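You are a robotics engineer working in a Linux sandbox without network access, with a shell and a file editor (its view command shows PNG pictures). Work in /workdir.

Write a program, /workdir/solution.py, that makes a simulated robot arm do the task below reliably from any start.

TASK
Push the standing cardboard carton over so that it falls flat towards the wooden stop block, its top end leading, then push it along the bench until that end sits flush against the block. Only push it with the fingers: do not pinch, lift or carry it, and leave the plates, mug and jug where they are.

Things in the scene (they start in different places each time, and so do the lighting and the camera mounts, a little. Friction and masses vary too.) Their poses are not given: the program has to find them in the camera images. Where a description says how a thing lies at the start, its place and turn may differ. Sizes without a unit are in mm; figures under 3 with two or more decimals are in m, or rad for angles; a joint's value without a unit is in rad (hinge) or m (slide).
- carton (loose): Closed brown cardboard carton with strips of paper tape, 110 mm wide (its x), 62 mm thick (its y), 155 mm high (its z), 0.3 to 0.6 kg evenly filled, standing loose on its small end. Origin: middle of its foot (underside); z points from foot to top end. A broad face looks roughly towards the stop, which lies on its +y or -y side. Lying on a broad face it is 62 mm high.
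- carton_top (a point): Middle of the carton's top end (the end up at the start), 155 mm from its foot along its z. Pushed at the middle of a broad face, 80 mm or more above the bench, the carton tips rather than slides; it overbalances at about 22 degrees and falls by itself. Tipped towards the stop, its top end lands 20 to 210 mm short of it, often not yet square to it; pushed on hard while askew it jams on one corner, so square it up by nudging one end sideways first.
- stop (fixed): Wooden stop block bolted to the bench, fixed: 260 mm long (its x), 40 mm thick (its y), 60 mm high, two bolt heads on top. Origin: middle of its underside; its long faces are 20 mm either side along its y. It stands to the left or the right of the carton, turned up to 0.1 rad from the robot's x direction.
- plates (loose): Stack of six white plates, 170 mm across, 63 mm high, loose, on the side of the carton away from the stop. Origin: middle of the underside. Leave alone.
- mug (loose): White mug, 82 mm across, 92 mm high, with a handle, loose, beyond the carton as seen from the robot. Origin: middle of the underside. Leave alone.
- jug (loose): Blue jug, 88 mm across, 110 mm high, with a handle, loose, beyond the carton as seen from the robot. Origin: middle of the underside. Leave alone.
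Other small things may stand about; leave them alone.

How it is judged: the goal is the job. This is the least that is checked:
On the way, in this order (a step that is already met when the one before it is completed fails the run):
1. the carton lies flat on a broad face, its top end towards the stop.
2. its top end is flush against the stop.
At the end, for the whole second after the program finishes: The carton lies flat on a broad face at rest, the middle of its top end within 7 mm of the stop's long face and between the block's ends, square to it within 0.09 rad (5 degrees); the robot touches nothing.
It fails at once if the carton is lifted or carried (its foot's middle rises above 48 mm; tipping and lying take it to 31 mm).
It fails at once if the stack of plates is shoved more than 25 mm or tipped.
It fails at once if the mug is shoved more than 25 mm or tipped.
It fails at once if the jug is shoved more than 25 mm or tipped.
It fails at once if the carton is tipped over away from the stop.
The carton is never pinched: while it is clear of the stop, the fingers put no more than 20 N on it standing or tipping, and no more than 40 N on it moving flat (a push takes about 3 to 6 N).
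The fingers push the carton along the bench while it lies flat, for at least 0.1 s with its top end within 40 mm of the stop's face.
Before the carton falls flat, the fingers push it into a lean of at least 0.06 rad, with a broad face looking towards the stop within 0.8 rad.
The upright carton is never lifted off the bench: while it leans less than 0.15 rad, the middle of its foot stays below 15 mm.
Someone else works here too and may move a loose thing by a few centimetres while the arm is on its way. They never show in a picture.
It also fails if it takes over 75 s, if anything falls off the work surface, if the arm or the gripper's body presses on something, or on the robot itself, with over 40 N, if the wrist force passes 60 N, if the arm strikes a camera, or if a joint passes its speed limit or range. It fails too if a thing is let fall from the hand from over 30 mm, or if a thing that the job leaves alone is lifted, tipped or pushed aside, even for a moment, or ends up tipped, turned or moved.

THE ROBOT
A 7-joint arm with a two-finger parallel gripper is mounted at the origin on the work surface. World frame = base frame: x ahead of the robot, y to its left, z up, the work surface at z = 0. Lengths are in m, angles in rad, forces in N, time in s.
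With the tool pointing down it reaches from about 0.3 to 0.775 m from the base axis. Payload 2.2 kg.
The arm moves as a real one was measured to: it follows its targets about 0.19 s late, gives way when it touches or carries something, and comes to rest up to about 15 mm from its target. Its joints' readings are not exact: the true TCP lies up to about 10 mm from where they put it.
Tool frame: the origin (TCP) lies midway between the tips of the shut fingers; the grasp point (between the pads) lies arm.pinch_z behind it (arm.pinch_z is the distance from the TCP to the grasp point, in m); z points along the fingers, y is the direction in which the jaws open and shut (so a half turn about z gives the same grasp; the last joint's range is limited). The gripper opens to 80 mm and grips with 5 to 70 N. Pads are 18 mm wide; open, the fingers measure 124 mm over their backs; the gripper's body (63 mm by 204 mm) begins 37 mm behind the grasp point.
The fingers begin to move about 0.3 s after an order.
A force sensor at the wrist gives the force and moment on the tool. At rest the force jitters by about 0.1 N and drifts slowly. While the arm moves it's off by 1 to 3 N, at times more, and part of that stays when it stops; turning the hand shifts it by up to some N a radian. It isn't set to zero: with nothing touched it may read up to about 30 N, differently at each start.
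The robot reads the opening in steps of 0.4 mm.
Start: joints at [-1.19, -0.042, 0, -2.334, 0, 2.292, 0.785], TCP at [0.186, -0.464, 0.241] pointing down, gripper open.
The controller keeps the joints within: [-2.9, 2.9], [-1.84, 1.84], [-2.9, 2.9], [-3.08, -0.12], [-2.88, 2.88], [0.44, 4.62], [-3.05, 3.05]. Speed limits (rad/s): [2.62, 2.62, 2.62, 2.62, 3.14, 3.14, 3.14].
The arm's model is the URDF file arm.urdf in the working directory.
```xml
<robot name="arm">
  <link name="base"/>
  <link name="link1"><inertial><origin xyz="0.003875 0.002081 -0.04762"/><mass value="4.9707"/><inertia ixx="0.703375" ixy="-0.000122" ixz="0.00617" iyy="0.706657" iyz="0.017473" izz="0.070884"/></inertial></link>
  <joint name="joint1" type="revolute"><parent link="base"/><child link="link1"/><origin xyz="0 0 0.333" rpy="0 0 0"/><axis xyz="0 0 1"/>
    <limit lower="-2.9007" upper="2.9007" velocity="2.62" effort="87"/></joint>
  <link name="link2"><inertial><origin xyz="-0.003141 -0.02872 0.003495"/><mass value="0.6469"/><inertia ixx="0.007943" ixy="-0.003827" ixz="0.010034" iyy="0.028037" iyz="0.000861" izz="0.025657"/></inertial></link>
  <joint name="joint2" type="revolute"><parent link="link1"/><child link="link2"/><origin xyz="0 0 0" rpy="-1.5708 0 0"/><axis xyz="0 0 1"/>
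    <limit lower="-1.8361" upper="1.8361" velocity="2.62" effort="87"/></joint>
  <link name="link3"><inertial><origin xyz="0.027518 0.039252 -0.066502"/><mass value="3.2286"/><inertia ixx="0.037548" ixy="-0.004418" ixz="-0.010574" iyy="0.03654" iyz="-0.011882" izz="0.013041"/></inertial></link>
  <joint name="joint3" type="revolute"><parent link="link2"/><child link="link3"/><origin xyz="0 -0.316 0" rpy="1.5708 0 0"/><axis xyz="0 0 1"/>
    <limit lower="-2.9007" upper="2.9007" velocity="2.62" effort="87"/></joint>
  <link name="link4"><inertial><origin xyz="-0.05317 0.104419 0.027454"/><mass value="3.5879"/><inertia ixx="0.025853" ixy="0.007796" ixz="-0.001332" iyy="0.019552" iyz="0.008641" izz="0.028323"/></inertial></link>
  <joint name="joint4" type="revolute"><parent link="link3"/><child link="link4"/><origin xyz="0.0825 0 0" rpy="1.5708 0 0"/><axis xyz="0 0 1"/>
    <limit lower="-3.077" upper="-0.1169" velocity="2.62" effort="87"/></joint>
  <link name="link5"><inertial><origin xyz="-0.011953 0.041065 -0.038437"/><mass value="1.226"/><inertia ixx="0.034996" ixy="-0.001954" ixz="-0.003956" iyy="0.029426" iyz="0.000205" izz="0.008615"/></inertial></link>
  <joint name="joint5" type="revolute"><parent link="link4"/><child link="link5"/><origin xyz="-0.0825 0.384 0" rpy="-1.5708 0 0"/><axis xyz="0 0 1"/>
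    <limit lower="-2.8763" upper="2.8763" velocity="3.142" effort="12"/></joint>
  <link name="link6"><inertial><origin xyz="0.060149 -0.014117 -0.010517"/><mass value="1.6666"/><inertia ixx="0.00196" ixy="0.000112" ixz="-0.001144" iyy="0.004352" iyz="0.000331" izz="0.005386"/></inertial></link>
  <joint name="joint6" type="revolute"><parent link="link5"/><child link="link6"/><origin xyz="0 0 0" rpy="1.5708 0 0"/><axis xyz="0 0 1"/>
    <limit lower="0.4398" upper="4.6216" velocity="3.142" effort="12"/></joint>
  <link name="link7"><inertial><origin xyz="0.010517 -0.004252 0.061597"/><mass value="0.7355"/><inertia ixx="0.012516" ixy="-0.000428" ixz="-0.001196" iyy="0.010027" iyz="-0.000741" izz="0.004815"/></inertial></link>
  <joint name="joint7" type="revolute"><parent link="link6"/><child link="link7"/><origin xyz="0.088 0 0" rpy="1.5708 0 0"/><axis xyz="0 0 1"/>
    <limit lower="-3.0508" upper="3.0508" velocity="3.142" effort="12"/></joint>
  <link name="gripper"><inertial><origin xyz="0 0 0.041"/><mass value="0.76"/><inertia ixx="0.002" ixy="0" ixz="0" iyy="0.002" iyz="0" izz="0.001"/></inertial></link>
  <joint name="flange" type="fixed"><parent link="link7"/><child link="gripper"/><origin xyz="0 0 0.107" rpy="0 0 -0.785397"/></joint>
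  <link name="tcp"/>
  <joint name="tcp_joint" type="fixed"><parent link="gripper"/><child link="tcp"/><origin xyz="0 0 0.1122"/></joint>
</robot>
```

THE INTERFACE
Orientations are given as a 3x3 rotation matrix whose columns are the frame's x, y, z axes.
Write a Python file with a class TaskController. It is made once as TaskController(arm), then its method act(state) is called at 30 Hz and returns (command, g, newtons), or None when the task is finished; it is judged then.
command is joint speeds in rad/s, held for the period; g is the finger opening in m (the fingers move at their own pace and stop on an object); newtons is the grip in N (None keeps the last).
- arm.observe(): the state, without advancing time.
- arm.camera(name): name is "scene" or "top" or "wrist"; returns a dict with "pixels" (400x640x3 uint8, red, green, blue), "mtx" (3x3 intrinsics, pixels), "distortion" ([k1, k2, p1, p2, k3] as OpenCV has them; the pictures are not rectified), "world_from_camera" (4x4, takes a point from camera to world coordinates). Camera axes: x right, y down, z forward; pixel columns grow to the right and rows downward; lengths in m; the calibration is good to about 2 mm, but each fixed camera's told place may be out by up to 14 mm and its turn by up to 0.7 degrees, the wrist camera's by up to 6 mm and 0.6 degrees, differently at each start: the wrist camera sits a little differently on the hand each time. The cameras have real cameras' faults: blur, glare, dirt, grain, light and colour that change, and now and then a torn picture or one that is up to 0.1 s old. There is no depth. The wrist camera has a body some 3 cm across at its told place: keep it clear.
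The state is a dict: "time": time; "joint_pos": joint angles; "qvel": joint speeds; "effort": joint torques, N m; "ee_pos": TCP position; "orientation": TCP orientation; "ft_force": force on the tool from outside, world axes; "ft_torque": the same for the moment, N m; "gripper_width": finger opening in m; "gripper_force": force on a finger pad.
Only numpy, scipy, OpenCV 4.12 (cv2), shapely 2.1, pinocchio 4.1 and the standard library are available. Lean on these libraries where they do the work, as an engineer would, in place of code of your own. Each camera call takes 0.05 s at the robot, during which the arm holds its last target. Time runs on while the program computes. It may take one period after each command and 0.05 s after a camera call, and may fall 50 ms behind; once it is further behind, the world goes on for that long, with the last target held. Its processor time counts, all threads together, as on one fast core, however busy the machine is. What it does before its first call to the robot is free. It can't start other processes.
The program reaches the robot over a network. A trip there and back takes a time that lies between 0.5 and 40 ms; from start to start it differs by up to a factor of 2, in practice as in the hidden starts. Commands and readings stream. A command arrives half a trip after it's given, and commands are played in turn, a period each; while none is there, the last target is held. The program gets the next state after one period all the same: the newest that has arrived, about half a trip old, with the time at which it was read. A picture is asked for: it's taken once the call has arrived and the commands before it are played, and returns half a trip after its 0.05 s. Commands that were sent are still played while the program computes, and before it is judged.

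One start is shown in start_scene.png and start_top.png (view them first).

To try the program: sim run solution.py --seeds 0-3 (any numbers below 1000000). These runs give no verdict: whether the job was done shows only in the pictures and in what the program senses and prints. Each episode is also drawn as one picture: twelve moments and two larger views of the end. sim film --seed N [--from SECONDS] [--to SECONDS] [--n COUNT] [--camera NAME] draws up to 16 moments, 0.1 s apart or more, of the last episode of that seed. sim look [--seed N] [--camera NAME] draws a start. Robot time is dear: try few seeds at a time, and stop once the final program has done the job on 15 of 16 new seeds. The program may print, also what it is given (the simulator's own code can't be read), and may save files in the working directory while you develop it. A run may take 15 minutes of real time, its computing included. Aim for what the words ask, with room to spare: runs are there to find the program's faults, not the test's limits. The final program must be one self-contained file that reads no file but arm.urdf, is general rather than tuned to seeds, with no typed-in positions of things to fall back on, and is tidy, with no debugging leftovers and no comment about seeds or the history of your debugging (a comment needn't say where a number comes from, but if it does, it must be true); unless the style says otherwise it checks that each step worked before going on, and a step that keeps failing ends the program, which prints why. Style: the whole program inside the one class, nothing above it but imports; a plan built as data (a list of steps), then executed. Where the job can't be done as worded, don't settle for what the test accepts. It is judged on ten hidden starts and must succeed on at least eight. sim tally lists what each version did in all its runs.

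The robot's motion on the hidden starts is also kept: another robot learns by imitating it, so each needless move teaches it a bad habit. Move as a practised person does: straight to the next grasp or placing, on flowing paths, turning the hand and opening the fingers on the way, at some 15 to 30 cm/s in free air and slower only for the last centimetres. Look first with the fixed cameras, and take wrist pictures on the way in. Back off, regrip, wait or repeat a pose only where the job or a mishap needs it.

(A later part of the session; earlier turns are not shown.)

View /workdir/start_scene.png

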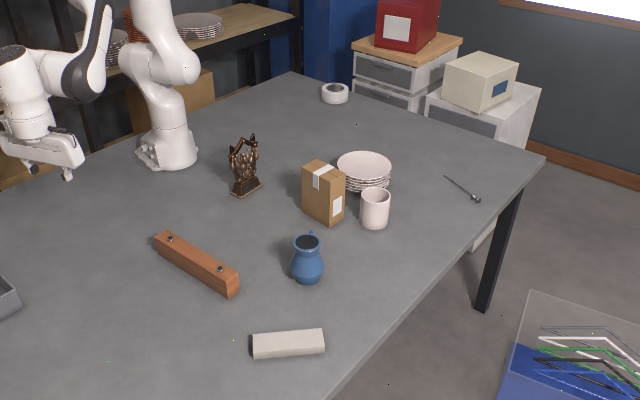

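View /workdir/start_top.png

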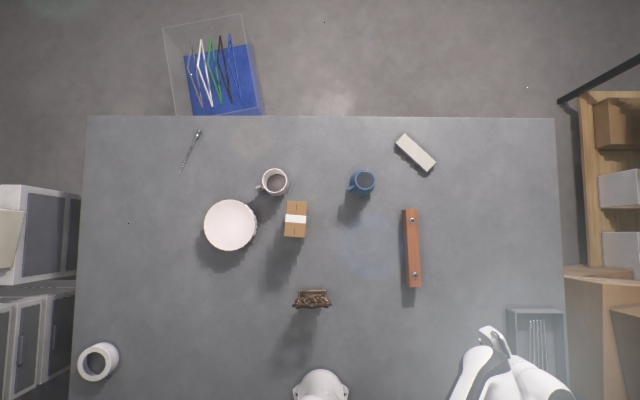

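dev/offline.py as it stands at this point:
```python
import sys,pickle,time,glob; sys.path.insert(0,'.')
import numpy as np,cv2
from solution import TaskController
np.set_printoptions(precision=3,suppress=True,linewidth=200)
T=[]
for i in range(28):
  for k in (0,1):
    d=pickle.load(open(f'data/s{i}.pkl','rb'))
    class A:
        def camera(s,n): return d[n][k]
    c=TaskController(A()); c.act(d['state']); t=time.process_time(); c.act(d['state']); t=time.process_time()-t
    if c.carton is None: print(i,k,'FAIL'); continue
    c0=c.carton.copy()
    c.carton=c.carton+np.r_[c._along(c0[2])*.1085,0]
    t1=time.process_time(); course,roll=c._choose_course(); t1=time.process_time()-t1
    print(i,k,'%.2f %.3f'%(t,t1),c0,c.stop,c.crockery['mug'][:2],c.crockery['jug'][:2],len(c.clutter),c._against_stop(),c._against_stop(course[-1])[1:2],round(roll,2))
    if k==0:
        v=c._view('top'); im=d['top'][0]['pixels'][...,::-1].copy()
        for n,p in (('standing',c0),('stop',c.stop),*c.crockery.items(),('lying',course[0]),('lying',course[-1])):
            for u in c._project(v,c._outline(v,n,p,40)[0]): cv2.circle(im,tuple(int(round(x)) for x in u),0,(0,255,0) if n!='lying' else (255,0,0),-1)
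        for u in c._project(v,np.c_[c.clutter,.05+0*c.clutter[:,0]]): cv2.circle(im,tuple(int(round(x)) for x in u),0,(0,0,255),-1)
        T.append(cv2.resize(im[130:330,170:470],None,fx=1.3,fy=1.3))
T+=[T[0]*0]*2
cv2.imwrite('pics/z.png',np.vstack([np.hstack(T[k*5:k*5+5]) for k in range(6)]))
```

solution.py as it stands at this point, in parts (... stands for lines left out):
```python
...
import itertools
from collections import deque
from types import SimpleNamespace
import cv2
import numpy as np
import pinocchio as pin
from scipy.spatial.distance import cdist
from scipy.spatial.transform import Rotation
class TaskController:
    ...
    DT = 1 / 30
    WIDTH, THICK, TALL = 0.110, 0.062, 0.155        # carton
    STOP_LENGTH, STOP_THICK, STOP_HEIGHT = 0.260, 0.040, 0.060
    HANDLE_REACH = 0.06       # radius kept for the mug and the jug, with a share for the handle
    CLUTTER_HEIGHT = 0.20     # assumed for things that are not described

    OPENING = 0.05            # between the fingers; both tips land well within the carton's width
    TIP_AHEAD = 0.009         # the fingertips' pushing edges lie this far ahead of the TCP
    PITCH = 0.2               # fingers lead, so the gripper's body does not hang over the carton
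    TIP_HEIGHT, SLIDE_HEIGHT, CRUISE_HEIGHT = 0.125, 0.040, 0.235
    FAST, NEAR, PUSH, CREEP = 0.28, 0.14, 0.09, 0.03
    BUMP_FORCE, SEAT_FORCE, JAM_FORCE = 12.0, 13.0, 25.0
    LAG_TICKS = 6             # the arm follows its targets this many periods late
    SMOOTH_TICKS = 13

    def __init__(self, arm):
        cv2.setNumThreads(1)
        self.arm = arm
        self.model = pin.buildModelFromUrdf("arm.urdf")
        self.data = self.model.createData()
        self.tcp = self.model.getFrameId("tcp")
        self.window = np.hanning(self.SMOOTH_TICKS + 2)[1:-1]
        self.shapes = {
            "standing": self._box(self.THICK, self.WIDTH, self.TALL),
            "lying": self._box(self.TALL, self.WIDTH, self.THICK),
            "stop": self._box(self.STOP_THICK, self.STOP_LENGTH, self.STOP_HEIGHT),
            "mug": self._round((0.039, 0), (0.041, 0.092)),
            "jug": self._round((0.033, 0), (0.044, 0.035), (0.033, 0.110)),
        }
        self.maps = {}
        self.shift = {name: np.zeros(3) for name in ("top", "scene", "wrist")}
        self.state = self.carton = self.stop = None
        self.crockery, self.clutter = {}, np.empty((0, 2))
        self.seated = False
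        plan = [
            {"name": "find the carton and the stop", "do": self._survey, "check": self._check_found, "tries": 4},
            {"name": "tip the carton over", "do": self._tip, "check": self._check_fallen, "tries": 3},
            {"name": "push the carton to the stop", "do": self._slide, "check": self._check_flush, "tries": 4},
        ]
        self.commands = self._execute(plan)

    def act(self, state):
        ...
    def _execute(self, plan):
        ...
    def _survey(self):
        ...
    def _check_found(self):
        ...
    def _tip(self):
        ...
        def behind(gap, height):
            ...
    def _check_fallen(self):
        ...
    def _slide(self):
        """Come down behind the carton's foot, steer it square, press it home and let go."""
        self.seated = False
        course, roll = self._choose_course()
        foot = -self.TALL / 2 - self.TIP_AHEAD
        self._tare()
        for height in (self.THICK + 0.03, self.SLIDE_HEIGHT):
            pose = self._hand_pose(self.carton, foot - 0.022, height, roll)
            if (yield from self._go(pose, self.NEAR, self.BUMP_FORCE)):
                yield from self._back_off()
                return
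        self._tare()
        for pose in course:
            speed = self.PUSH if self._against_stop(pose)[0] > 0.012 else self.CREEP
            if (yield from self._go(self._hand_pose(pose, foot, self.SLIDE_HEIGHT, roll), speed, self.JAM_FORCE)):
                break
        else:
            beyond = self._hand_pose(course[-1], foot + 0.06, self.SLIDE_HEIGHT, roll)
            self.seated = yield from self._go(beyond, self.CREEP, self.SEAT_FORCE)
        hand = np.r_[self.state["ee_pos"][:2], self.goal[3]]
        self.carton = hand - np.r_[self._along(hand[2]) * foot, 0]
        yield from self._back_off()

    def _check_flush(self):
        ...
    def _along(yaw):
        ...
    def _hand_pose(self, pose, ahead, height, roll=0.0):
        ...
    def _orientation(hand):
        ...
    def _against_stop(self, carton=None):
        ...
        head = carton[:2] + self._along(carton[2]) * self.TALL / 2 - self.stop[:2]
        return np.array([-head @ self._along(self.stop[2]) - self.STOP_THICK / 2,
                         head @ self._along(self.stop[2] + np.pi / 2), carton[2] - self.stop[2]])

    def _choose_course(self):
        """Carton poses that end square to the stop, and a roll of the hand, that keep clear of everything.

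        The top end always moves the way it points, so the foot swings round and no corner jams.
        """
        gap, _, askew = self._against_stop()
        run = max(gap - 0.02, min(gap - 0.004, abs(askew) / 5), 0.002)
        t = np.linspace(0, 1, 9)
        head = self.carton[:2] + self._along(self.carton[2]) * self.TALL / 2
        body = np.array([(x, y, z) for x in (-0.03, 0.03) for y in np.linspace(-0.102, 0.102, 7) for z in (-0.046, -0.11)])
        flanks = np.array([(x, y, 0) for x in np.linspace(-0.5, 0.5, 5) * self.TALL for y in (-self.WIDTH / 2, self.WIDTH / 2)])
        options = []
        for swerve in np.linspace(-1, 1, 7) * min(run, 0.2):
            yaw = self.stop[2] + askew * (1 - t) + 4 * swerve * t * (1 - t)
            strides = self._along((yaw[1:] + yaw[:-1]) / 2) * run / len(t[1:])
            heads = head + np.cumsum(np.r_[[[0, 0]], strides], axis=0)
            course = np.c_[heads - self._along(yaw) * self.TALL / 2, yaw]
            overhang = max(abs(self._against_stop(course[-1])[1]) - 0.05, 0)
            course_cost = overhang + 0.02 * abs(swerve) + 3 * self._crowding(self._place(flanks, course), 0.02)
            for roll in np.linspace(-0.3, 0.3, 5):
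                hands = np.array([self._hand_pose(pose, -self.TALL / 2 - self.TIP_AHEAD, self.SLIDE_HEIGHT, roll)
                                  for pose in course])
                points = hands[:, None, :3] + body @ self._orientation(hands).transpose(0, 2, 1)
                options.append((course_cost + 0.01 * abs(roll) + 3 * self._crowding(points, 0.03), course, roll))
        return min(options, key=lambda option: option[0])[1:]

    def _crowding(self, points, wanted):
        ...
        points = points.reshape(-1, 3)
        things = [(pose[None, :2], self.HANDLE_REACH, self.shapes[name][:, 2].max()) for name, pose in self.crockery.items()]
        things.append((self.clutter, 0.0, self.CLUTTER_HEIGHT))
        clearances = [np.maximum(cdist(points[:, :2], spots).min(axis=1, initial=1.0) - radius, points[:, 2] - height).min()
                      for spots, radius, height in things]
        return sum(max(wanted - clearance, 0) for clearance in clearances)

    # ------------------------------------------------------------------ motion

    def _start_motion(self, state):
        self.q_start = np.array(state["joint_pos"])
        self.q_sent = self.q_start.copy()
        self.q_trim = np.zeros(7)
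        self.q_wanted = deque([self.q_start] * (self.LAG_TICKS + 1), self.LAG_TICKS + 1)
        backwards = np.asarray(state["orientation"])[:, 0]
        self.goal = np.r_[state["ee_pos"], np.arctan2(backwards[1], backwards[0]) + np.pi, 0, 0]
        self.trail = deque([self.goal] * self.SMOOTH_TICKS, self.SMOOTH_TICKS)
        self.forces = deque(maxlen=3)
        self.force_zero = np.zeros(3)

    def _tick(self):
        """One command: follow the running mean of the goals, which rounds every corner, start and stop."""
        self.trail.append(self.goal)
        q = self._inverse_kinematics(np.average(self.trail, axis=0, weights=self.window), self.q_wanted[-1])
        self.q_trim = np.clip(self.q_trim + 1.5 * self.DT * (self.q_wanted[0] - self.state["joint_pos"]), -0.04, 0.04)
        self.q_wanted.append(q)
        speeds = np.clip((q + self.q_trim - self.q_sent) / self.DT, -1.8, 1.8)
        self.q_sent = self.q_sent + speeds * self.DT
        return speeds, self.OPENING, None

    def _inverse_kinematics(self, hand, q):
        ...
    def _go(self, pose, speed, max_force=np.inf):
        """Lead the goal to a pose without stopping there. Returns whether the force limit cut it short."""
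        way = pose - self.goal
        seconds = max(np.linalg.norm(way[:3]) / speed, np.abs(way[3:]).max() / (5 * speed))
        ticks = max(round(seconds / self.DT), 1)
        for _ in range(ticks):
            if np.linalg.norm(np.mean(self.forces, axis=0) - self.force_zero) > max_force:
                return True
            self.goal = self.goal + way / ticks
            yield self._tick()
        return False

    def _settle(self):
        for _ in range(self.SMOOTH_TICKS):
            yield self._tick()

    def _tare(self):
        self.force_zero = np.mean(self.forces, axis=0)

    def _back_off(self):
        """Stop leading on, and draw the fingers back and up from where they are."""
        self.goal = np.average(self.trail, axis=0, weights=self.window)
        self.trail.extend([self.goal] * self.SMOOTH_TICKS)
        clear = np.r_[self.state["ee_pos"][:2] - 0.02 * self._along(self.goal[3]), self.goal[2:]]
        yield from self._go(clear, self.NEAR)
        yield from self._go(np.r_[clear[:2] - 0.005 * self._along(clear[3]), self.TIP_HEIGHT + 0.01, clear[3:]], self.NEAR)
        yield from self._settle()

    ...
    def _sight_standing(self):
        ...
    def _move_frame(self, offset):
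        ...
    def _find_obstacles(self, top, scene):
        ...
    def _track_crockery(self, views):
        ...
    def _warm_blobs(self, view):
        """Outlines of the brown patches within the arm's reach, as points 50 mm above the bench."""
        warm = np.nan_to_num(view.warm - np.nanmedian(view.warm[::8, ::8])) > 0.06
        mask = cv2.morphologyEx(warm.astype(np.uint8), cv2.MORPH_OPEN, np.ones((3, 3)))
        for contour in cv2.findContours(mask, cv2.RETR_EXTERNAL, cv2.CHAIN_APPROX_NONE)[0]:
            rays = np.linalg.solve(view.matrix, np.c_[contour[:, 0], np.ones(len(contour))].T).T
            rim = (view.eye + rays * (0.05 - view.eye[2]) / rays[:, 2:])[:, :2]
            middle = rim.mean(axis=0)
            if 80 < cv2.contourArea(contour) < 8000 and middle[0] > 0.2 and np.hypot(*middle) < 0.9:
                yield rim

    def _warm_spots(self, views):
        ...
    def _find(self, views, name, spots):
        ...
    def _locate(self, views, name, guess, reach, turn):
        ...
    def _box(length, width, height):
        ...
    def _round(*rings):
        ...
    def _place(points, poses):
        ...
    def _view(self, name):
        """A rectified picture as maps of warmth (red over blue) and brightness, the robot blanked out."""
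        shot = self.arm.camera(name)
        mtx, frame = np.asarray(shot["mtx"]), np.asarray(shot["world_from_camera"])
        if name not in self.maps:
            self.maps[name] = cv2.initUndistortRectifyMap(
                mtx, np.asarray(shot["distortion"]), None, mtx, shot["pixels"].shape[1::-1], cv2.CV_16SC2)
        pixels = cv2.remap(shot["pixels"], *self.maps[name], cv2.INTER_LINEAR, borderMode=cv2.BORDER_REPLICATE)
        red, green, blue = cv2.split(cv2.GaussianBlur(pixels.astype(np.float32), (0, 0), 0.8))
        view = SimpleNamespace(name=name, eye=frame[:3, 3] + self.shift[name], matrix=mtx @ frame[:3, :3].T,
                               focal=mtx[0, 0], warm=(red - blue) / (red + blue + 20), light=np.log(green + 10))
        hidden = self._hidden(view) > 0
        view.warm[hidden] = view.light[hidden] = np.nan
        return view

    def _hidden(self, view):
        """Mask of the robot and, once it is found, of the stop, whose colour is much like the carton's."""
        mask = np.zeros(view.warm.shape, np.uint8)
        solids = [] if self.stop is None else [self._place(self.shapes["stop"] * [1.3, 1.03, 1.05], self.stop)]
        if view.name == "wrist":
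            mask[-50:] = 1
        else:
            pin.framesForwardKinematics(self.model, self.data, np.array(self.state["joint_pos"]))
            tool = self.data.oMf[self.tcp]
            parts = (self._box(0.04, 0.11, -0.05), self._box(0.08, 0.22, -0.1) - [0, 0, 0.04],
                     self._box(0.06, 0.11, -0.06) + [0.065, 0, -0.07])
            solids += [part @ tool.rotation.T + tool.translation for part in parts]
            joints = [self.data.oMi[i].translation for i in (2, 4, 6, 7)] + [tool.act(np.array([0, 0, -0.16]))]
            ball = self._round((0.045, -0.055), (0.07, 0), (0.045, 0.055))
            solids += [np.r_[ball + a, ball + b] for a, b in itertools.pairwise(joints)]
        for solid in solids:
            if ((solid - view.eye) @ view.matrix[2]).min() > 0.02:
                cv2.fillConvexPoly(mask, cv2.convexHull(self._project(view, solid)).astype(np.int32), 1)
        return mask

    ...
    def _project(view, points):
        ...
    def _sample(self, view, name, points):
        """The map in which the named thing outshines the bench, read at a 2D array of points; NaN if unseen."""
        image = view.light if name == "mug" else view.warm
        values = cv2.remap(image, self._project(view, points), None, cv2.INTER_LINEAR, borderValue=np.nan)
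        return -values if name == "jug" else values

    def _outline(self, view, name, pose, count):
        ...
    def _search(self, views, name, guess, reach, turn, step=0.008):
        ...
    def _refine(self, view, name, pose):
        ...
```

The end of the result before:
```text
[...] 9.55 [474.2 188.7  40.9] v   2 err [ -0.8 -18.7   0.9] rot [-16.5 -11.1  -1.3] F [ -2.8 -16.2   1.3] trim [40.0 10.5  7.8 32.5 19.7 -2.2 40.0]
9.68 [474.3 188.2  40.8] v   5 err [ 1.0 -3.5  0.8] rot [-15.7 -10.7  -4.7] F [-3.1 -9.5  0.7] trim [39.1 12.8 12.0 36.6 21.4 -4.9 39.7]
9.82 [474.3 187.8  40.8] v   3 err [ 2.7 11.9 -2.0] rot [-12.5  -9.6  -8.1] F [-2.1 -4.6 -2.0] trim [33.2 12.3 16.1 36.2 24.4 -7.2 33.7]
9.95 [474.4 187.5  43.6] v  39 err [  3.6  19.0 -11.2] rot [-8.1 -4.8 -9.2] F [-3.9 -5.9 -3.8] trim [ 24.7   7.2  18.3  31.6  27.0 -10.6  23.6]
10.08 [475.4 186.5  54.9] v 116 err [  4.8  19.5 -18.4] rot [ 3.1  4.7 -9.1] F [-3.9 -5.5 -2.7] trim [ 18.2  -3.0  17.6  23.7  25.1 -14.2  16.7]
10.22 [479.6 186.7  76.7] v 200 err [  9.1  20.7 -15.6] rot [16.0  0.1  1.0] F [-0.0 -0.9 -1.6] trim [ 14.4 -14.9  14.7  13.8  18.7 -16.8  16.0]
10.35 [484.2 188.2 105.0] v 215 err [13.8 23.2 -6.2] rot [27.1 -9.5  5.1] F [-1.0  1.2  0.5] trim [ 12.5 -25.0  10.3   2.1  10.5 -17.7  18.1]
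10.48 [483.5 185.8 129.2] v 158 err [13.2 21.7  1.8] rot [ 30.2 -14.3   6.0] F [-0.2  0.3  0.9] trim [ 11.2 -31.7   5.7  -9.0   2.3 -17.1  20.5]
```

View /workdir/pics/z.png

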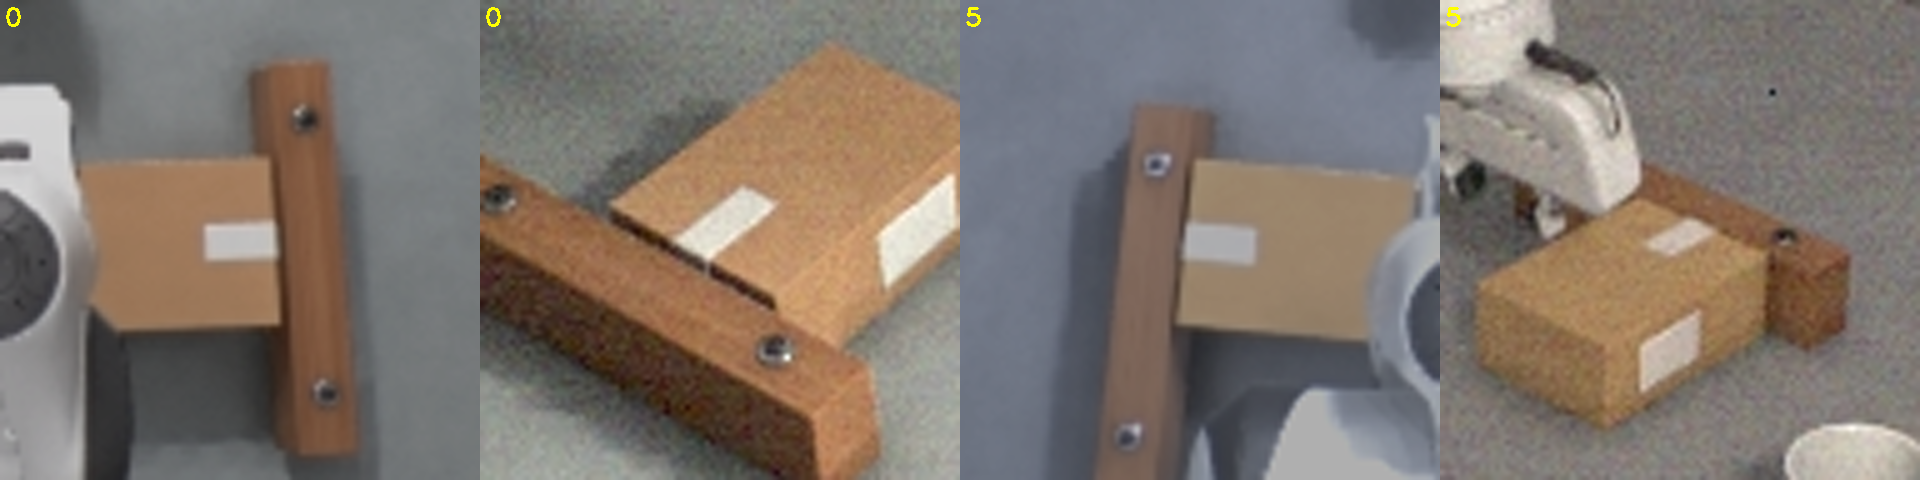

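```bash
cd /workdir; cat > dev/ident.py <<'E'
import pickle,sys,numpy as np
np.set_printoptions(precision=4,suppress=True,linewidth=200)
for seed in sys.argv[1:]:
    L=pickle.load(open(f'data/r{seed}.pkl','rb'))['log']
    t=np.array([l['time'] for l in L]); q=np.array([l['joint_pos'] for l in L]); qs=np.array([l['qs'] for l in L]); v=np.array([l['qvel'] for l in L])
    ok=(t>.7)&(t<t[-1]-2.6); gap=np.r_[0,np.diff(t)]>.05
    ok&=np.convolve(gap,np.ones(4))[:len(t)]==0
    a=np.gradient(v,axis=0)*30
    print(seed)
    for j in range(7):
        A=np.c_[v[:,j],np.tanh(v[:,j]/.02),a[:,j],np.ones(len(t))]; y=np.roll(qs,1,0)[:,j]-q[:,j]
        m=ok&(abs(v[:,j])>.01)
        x=np.linalg.lstsq(A[m],y[m],rcond=None)[0]; print(j,x,'rms',np.std(A[m]@x-y[m]).round(4),'vmax',abs(v[:,j]).max().round(2))
E
python dev/ident.py 0 5
```

```text
0
0 [0.1761 0.0105 0.0124 0.005 ] rms 0.0055 vmax 0.52
1 [ 0.2615  0.0113  0.0279 -0.0113] rms 0.0081 vmax 0.51
2 [ 0.1903 -0.0006  0.0194 -0.0103] rms 0.0052 vmax 0.23
3 [ 0.2478  0.0161  0.0211 -0.0038] rms 0.0103 vmax 0.57
4 [0.193  0.0188 0.0145 0.0006] rms 0.0035 vmax 0.32
5 [ 0.1355  0.0302  0.013  -0.0025] rms 0.0071 vmax 0.37
6 [0.2244 0.0126 0.0092 0.0056] rms 0.0067 vmax 0.53
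5
0 [0.1576 0.011  0.0112 0.0127] rms 0.0058 vmax 0.46
1 [ 0.2473  0.0129  0.0288 -0.0114] rms 0.0074 vmax 0.51
2 [ 0.1288  0.0112  0.0153 -0.0103] rms 0.0045 vmax 0.27
3 [ 0.2352  0.0186  0.0222 -0.0047] rms 0.0085 vmax 0.46
4 [0.1709 0.0003 0.0132 0.0219] rms 0.0043 vmax 0.29
5 [0.1415 0.0277 0.0162 0.0028] rms 0.0062 vmax 0.38
6 [ 0.1921  0.0162  0.0151 -0.0052] rms 0.0055 vmax 0.63
```

```bash
cd /workdir; python - <<'E'
s=open('solution.py').read()
def rep(a,b):
    global s
    assert s.count(a)==1,a
    s=s.replace(a,b)
rep('''    LAG_TICKS = 6             # the arm follows its targets this many periods late
    SMOOTH_TICKS = 13
''','''    LAG_TICKS, SMOOTH_TICKS = 6, 13
    # Fitted to logged motion: how late each joint follows (s), and how far friction holds it back (rad).
    JOINT_LAG = np.array([0.17, 0.25, 0.17, 0.24, 0.18, 0.14, 0.21])
    JOINT_DRAG = np.array([0.010, 0.011, 0.007, 0.015, 0.010, 0.024, 0.012])
''')
rep("12.0, 13.0, 25.0","12.0, 11.0, 25.0")
rep('''        self.q_start = np.array(state["joint_pos"])
        self.q_sent = self.q_start.copy()
        self.q_trim = np.zeros(7)
        self.q_wanted = deque([self.q_start] * (self.LAG_TICKS + 1), self.LAG_TICKS + 1)
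''','''        self.q_sent = np.array(state["joint_pos"])
        self.q_trim, self.q_lead = np.zeros(7), np.zeros(7)
        self.q_wanted = deque([self.q_sent] * (self.LAG_TICKS + 1), self.LAG_TICKS + 1)
''')
rep('''        self.force_zero = np.zeros(3)
''','''        self.force_zero = np.array(state["ft_force"])
''')
rep('''        self.q_trim = np.clip(self.q_trim + 1.5 * self.DT * (self.q_wanted[0] - self.state["joint_pos"]), -0.04, 0.04)
        self.q_wanted.append(q)
        speeds = np.clip((q + self.q_trim - self.q_sent) / self.DT, -1.8, 1.8)
''','''        rate = (q - self.q_wanted[-1]) / self.DT
        lead = (self.JOINT_LAG - self.LAG_TICKS * self.DT) * rate + self.JOINT_DRAG * np.tanh(rate / 0.04)
        self.q_lead += 0.5 * (lead - self.q_lead)
        if self._force() < 5 and not self.releasing:
            self.q_trim = np.clip(self.q_trim + self.DT * (self.q_wanted[0] - self.state["joint_pos"]), -0.025, 0.025)
        self.q_wanted.append(q)
        speeds = np.clip((q + self.q_lead + self.q_trim - self.q_sent) / self.DT, -1.8, 1.8)
'''.replace(" and not self.releasing",""))
rep("np.linalg.norm(np.mean(self.forces, axis=0) - self.force_zero) > max_force","self._force() > max_force")
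rep('''    def _tare(self):''','''    def _force(self):
        return np.linalg.norm(np.mean(self.forces, axis=0) - self.force_zero)

    def _tare(self):''')
rep('''        clear = np.r_[self.state["ee_pos"][:2] - 0.02 * self._along(self.goal[3]), self.goal[2:]]
        yield from self._go(clear, self.NEAR)
        yield from self._go(np.r_[clear[:2] - 0.005 * self._along(clear[3]), self.TIP_HEIGHT + 0.01, clear[3:]], self.NEAR)
''','''        clear = np.r_[self.state["ee_pos"][:2] - 0.035 * self._along(self.goal[3]), self.goal[2:]]
        yield from self._go(clear, self.NEAR)
        yield from self._go(np.r_[clear[:2], max(clear[2], self.TIP_HEIGHT + 0.01), clear[3:]], self.NEAR)
''')
rep('''"""Stop leading on, and draw the fingers back and up from where they are."""''','''"""Stop leading on and draw the fingers straight back, so that they are free before they rise."""''')
rep("foot + 0.06, self","foot + 0.075, self")
a=s.index("        options = []\n"); b=s.index("    # ------------------------------------------------------------------ motion")
s=s[:a]+'''        rolls = np.linspace(-0.3, 0.3, 5)
        stances = [self._hand_pose(np.zeros(3), -self.TALL / 2 - self.TIP_AHEAD, self.SLIDE_HEIGHT, roll) for roll in rolls]
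        bodies = [hand[:3] + body @ self._orientation(hand).T for hand in stances]
        options = []
        for swerve, crab in itertools.product(np.linspace(-0.7, 0.7, 5) * min(run, 0.2), np.linspace(-0.2, 0.2, 5)):
            yaw = self.stop[2] + askew * (1 - t) + 4 * swerve * t * (1 - t)
            stride = run / len(t[1:])
            heads = head + np.cumsum(np.r_[[[0, 0]], stride * self._along((yaw[1:] + yaw[:-1]) / 2 + crab)], axis=0)
            course = np.c_[heads - self._along(yaw) * self.TALL / 2, yaw]
            side_force = np.abs(crab - np.diff(yaw) / stride * self.TALL / 2).max()     # as a share of the push
            overhang = abs(self._against_stop(course[-1])[1]) - 0.055
            cost = (max(overhang, 0) + 0.2 * max(side_force - 0.3, 0) + 0.03 * abs(swerve) + 0.02 * abs(crab)
                    + 3 * self._crowding(flanks, course, 0.015))
            options += [(cost + 0.01 * abs(roll) + 3 * self._crowding(points, course, 0.025), course, roll)
                        for roll, points in zip(rolls, bodies)]
        return min(options, key=lambda option: option[0])[1:]

    def _crowding(self, points, course, wanted):
        """By how much points carried along a course fall short of the wanted clearance from the obstacles."""
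        points = self._place(points, course).reshape(-1, 3)
        things = [(pose[None, :2], self.HANDLE_REACH, self.shapes[name][:, 2].max()) for name, pose in self.crockery.items()]
        total = 0
        for spots, radius, height in things + [(self.clutter, 0.0, self.CLUTTER_HEIGHT)]:
            clearance = np.maximum(cdist(points[:, :2], spots).min(axis=1, initial=1.0) - radius, points[:, 2] - height)
            shortfall = np.maximum(wanted - clearance, 0).reshape(len(course), -1).max(axis=1)
            total += (shortfall.max() + shortfall.mean()) / 2
        return total

'''+s[b:]
rep("The top end always moves the way it points, so the foot swings round and no corner jams.","The carton turns about its top end, so the foot is swung sideways and no corner jams. A swerve and\n        a slight crab shift it towards the stop's middle or away from obstacles.")
rep('''        warm = np.nan_to_num(view.warm - np.nanmedian(view.warm[::8, ::8])) > 0.06
''','''        bench, brown = np.nanpercentile(view.warm[::4, ::4], [50, 99])
        warm = view.warm > bench + np.clip(0.3 * (brown - bench), 0.035, 0.1)
''')
rep('''"mug": self._round((0.039, 0), (0.041, 0.092)),''','''"mug": self._round((0.041, 0), (0.044, 0.092)),''')
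rep('''        view = SimpleNamespace(name=name, eye=frame[:3, 3] + self.shift[name], matrix=mtx @ frame[:3, :3].T,
                               focal=mtx[0, 0], warm=(red - blue) / (red + blue + 20), light=np.log(green + 10))
''','''        bench = cv2.resize(cv2.medianBlur(pixels[4::8, 4::8, 1].copy(), 15), green.shape[::-1]).astype(np.float32)
        view = SimpleNamespace(name=name, eye=frame[:3, 3] + self.shift[name], matrix=mtx @ frame[:3, :3].T,
                               focal=mtx[0, 0], warm=(red - blue) / (red + blue + 20),
                               white=np.clip((blue + 10) / (bench + 10) - 1, 0, 0.2))
'''.replace("pixels[4::8, 4::8, 1]","pixels[4::8, 4::8, 2]"))
rep("view.warm[hidden] = view.light[hidden]","view.warm[hidden] = view.white[hidden]")
rep("view.light if","view.white if")
rep("and brightness, the robot","and whiteness (over the bench's), the robot")
rep('''            solids += [np.r_[ball + a, ball + b] for a, b in itertools.pairwise(joints)]
''','''            forearm = [self.data.oMi[5].act(np.array(point)) for point in ((0, 0, -0.26), (0, 0.07, 0))]
            solids += [np.r_[ball + a, ball + b] for a, b in (*itertools.pairwise(joints), forearm)]
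''')
open('solution.py','w').write(s)
E
OMP_NUM_THREADS=1 python dev/offline.py
```

View /workdir/pics/z.png

```text
0 0 0.50 0.029 [ 0.55  -0.035  4.556] [ 0.516 -0.335  4.753] [ 0.754 -0.133] [0.722 0.135] 30 [ 0.095  0.01  -0.197] [0.002] 0.0
0 1 0.42 0.033 [ 0.55  -0.035  4.553] [ 0.516 -0.335  4.753] [ 0.754 -0.133] [0.722 0.135] 30 [ 0.095  0.009 -0.201] [0.001] 0.0
1 0 0.41 0.032 [0.544 0.025 4.661] [ 0.598 -0.376  4.697] [0.748 0.123] [ 0.748 -0.169] 30 [ 0.194 -0.067 -0.035] [-0.053] 0.0
1 1 0.43 0.028 [0.544 0.025 4.661] [ 0.598 -0.377  4.696] [0.748 0.123] [ 0.748 -0.169] 30 [ 0.195 -0.067 -0.035] [-0.053] 0.0
2 0 0.45 0.028 [0.528 0.011 4.477] [ 0.483 -0.377  4.623] [ 0.75  -0.127] [0.782 0.117] 31 [ 0.187 -0.017 -0.146] [-0.029] 0.0
2 1 0.42 0.030 [0.528 0.011 4.475] [ 0.483 -0.378  4.622] [ 0.75  -0.127] [0.782 0.125] 30 [ 0.187 -0.018 -0.146] [-0.03] 0.0
3 0 0.47 0.035 [0.519 0.    4.617] [ 0.582 -0.407  4.647] [0.587 0.308] [ 0.757 -0.13 ] 30 [ 0.196 -0.095 -0.03 ] [-0.056] 0.0
3 1 0.39 0.038 [0.519 0.    4.617] [ 0.582 -0.407  4.647] [0.587 0.308] [ 0.757 -0.13 ] 30 [ 0.196 -0.095 -0.029] [-0.056] 0.0
4 0 0.33 0.033 [0.55  0.061 4.628] [ 0.513 -0.346  4.644] [ 0.772 -0.069] [0.746 0.077] 30 [ 0.202  0.006 -0.016] [0.004] 0.0
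4 1 0.43 0.028 [0.549 0.061 4.628] [ 0.513 -0.346  4.645] [ 0.771 -0.069] [0.745 0.077] 30 [ 0.202  0.006 -0.016] [0.005] 0.0
5 0 0.47 0.028 [0.518 0.075 1.74 ] [0.454 0.37  1.472] [0.74  0.131] [ 0.73  -0.079] 30 [ 0.088 -0.043  0.268] [-0.034] 0.0
5 1 0.46 0.028 [0.517 0.075 1.74 ] [0.454 0.37  1.473] [0.739 0.131] [ 0.729 -0.079] 30 [ 0.088 -0.043  0.267] [-0.034] 0.0
6 0 0.38 0.029 [ 0.543 -0.065  1.609] [0.52  0.358 1.545] [ 0.741 -0.097] [0.731 0.163] 31 [ 0.216 -0.022  0.064] [-0.016] 0.0
6 1 0.38 0.031 [ 0.543 -0.065  1.603] [0.52  0.358 1.545] [ 0.741 -0.097] [0.723 0.163] 31 [ 0.216 -0.023  0.057] [-0.018] 0.0
7 0 0.44 0.029 [0.535 0.096 4.785] [ 0.555 -0.355  4.776] [ 0.765 -0.148] [0.723 0.136] 30 [0.245 0.011 0.009] [0.012] 0.0
7 1 0.46 0.034 [0.535 0.096 4.786] [ 0.555 -0.355  4.776] [ 0.765 -0.148] [0.723 0.136] 30 [0.245 0.011 0.01 ] [0.012] 0.0
8 0 0.41 0.029 [0.575 0.09  1.612] [0.565 0.334 1.537] [ 0.731 -0.122] [0.755 0.122] 31 [ 0.038 -0.004  0.075] [-0.005] -0.15
8 1 0.37 0.030 [0.575 0.09  1.613] [0.565 0.334 1.539] [ 0.731 -0.122] [0.755 0.122] 31 [ 0.038 -0.004  0.075] [-0.005] -0.15
9 0 0.30 0.020 [ 0.58  -0.003  1.808] [0.503 0.382 1.654] [ 0.728 -0.093] [0.744 0.143] 30 [ 0.186 -0.016  0.155] [-0.003] 0.0
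9 1 0.30 0.035 [ 0.581 -0.003  1.814] [0.504 0.383 1.653] [ 0.729 -0.093] [0.745 0.143] 30 [ 0.188 -0.015  0.16 ] [-0.002] 0.0
10 0 0.31 0.032 [ 0.544 -0.047  4.595] [ 0.517 -0.297  4.777] [ 0.732 -0.095] [0.74  0.131] 30 [ 0.045  0.009 -0.182] [0.01] 0.0
10 1 0.33 0.027 [ 0.544 -0.047  4.595] [ 0.517 -0.297  4.776] [ 0.732 -0.095] [0.74  0.131] 30 [ 0.045  0.009 -0.181] [0.01] 0.0
11 0 0.27 0.021 [0.476 0.028 1.651] [0.46  0.373 1.498] [ 0.746 -0.176] [0.698 0.166] 0 [ 0.139 -0.013  0.153] [-0.004] 0.0
11 1 0.30 0.027 [0.477 0.028 1.653] [0.46  0.373 1.498] [ 0.755 -0.184] [0.707 0.158] 0 [ 0.14  -0.013  0.155] [-0.004] 0.0
12 0 0.32 0.029 [0.556 0.089 4.657] [ 0.538 -0.298  4.631] [ 0.768 -0.171] [0.736 0.105] 30 [ 0.181 -0.009  0.027] [-0.007] 0.15
12 1 0.30 0.029 [0.555 0.089 4.658] [ 0.538 -0.298  4.631] [ 0.767 -0.171] [0.735 0.105] 30 [ 0.181 -0.009  0.027] [-0.007] 0.15
13 0 0.27 0.025 [0.508 0.054 4.846] [ 0.525 -0.355  4.616] [ 0.712 -0.076] [0.754 0.168] 0 [ 0.205 -0.013  0.23 ] [-0.029] 0.0
13 1 0.28 0.030 [0.508 0.054 4.851] [ 0.525 -0.356  4.61 ] [ 0.712 -0.076] [0.754 0.168] 0 [ 0.205 -0.015  0.242] [-0.029] 0.0
14 0 0.42 0.030 [ 0.491 -0.041  1.753] [0.496 0.321 1.623] [0.777 0.171] [ 0.721 -0.097] 28 [0.157 0.047 0.13 ] [0.052] 0.0
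14 1 0.42 0.029 [ 0.491 -0.041  1.751] [0.496 0.321 1.621] [0.777 0.179] [ 0.721 -0.097] 29 [0.157 0.047 0.129] [0.055] 0.15
15 0 0.50 0.032 [0.541 0.083 1.67 ] [0.528 0.37  1.536] [ 0.779 -0.201] [0.713 0.123] 29 [0.082 0.002 0.135] [0.006] -0.15
15 1 0.47 0.032 [0.541 0.083 1.671] [0.528 0.37  1.536] [ 0.779 -0.201] [0.713 0.123] 29 [0.082 0.002 0.136] [0.006] -0.15
16 0 0.45 0.037 [0.531 0.026 4.688] [ 0.536 -0.33   4.778] [ 0.777 -0.072] [0.703 0.156] 30 [ 0.15   0.002 -0.09 ] [-0.004] 0.0
16 1 0.41 0.027 [0.531 0.026 4.683] [ 0.536 -0.33   4.778] [ 0.777 -0.072] [0.703 0.156] 29 [ 0.15   0.001 -0.095] [-0.006] 0.0
17 0 0.41 0.033 [ 0.538 -0.065  1.416] [0.56  0.339 1.593] [ 0.768 -0.089] [0.752 0.089] 31 [ 0.2   -0.003 -0.176] [-0.] 0.0
17 1 0.41 0.028 [ 0.538 -0.065  1.415] [0.56  0.339 1.592] [ 0.768 -0.089] [0.752 0.089] 31 [ 0.2   -0.003 -0.178] [-0.001] 0.0
18 0 0.42 0.023 [0.502 0.013 1.432] [0.592 0.372 1.58 ] [ 0.732 -0.101] [0.748 0.151] 0 [ 0.155  0.066 -0.148] [0.056] 0.0
18 1 0.27 0.023 [0.501 0.011 1.449] [0.592 0.372 1.579] [ 0.739 -0.103] [0.747 0.157] 0 [ 0.156  0.07  -0.13 ] [0.048] 0.0
19 0 0.43 0.027 [ 0.53  -0.004  1.524] [0.58  0.409 1.581] [0.776 0.174] [ 0.718 -0.07 ] 30 [ 0.207  0.044 -0.058] [0.039] 0.0
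19 1 0.42 0.033 [ 0.53  -0.004  1.523] [0.58  0.409 1.582] [0.776 0.174] [ 0.718 -0.07 ] 30 [ 0.207  0.044 -0.059] [0.039] 0.0
20 0 0.44 0.027 [ 0.573 -0.064  1.469] [0.556 0.344 1.672] [ 0.713 -0.21 ] [0.771 0.082] 30 [ 0.205 -0.013 -0.203] [0.005] 0.0
20 1 0.45 0.028 [ 0.573 -0.064  1.468] [0.556 0.344 1.671] [ 0.705 -0.202] [0.771 0.082] 30 [ 0.205 -0.014 -0.203] [0.005] 0.0
21 0 0.37 0.027 [0.565 0.014 1.314] [0.583 0.369 1.496] [0.713 0.144] [ 0.737 -0.076] 31 [ 0.153 -0.042 -0.182] [-0.023] -0.3
21 1 0.35 0.026 [0.565 0.014 1.316] [0.583 0.369 1.497] [0.713 0.144] [ 0.737 -0.076] 32 [ 0.153 -0.041 -0.181] [-0.023] -0.3
22 0 0.36 0.029 [0.516 0.012 1.699] [0.568 0.4   1.627] [0.688 0.094] [ 0.762 -0.134] 27 [0.179 0.087 0.072] [0.055] -0.3
22 1 0.40 0.028 [0.516 0.012 1.697] [0.568 0.4   1.628] [0.688 0.094] [ 0.762 -0.134] 28 [0.179 0.087 0.069] [0.055] -0.3
23 0 0.43 0.027 [0.505 0.071 4.695] [ 0.588 -0.334  4.647] [ 0.719 -0.117] [0.743 0.103] 30 [ 0.192 -0.1    0.048] [-0.062] 0.15
23 1 0.40 0.031 [0.505 0.071 4.696] [ 0.588 -0.334  4.646] [ 0.719 -0.117] [0.743 0.103] 29 [ 0.192 -0.1    0.05 ] [-0.062] 0.15
24 0 0.46 0.034 [0.553 0.023 4.628] [ 0.547 -0.335  4.636] [ 0.709 -0.075] [0.709 0.095] 31 [ 0.152 -0.023 -0.008] [-0.036] 0.3
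24 1 0.46 0.034 [0.553 0.023 4.628] [ 0.547 -0.335  4.636] [ 0.709 -0.075] [0.709 0.095] 31 [ 0.152 -0.023 -0.008] [-0.036] 0.3
25 0 0.32 0.020 [ 0.471 -0.065  4.581] [ 0.563 -0.416  4.774] [ 0.765 -0.179] [0.765 0.139] 0 [ 0.153 -0.106 -0.193] [-0.084] 0.0
25 1 0.34 0.024 [ 0.471 -0.065  4.579] [ 0.563 -0.415  4.773] [ 0.765 -0.179] [0.773 0.137] 0 [ 0.153 -0.107 -0.194] [-0.085] 0.0
26 0 0.41 0.035 [0.488 0.004 1.562] [0.564 0.337 1.496] [0.726 0.126] [ 0.75  -0.118] 29 [0.132 0.063 0.066] [0.056] 0.0
26 1 0.41 0.033 [0.488 0.004 1.562] [0.564 0.337 1.497] [0.726 0.126] [ 0.75  -0.118] 29 [0.132 0.063 0.065] [0.056] 0.0
27 0 0.38 0.027 [ 0.623 -0.032  4.715] [ 0.518 -0.297  4.655] [ 0.803 -0.13 ] [0.715 0.114] 30 [0.065 0.1   0.059] [0.093] 0.15
27 1 0.35 0.029 [ 0.623 -0.032  4.715] [ 0.518 -0.297  4.655] [ 0.803 -0.13 ] [0.715 0.114] 30 [0.065 0.101 0.059] [0.093] 0.15
```

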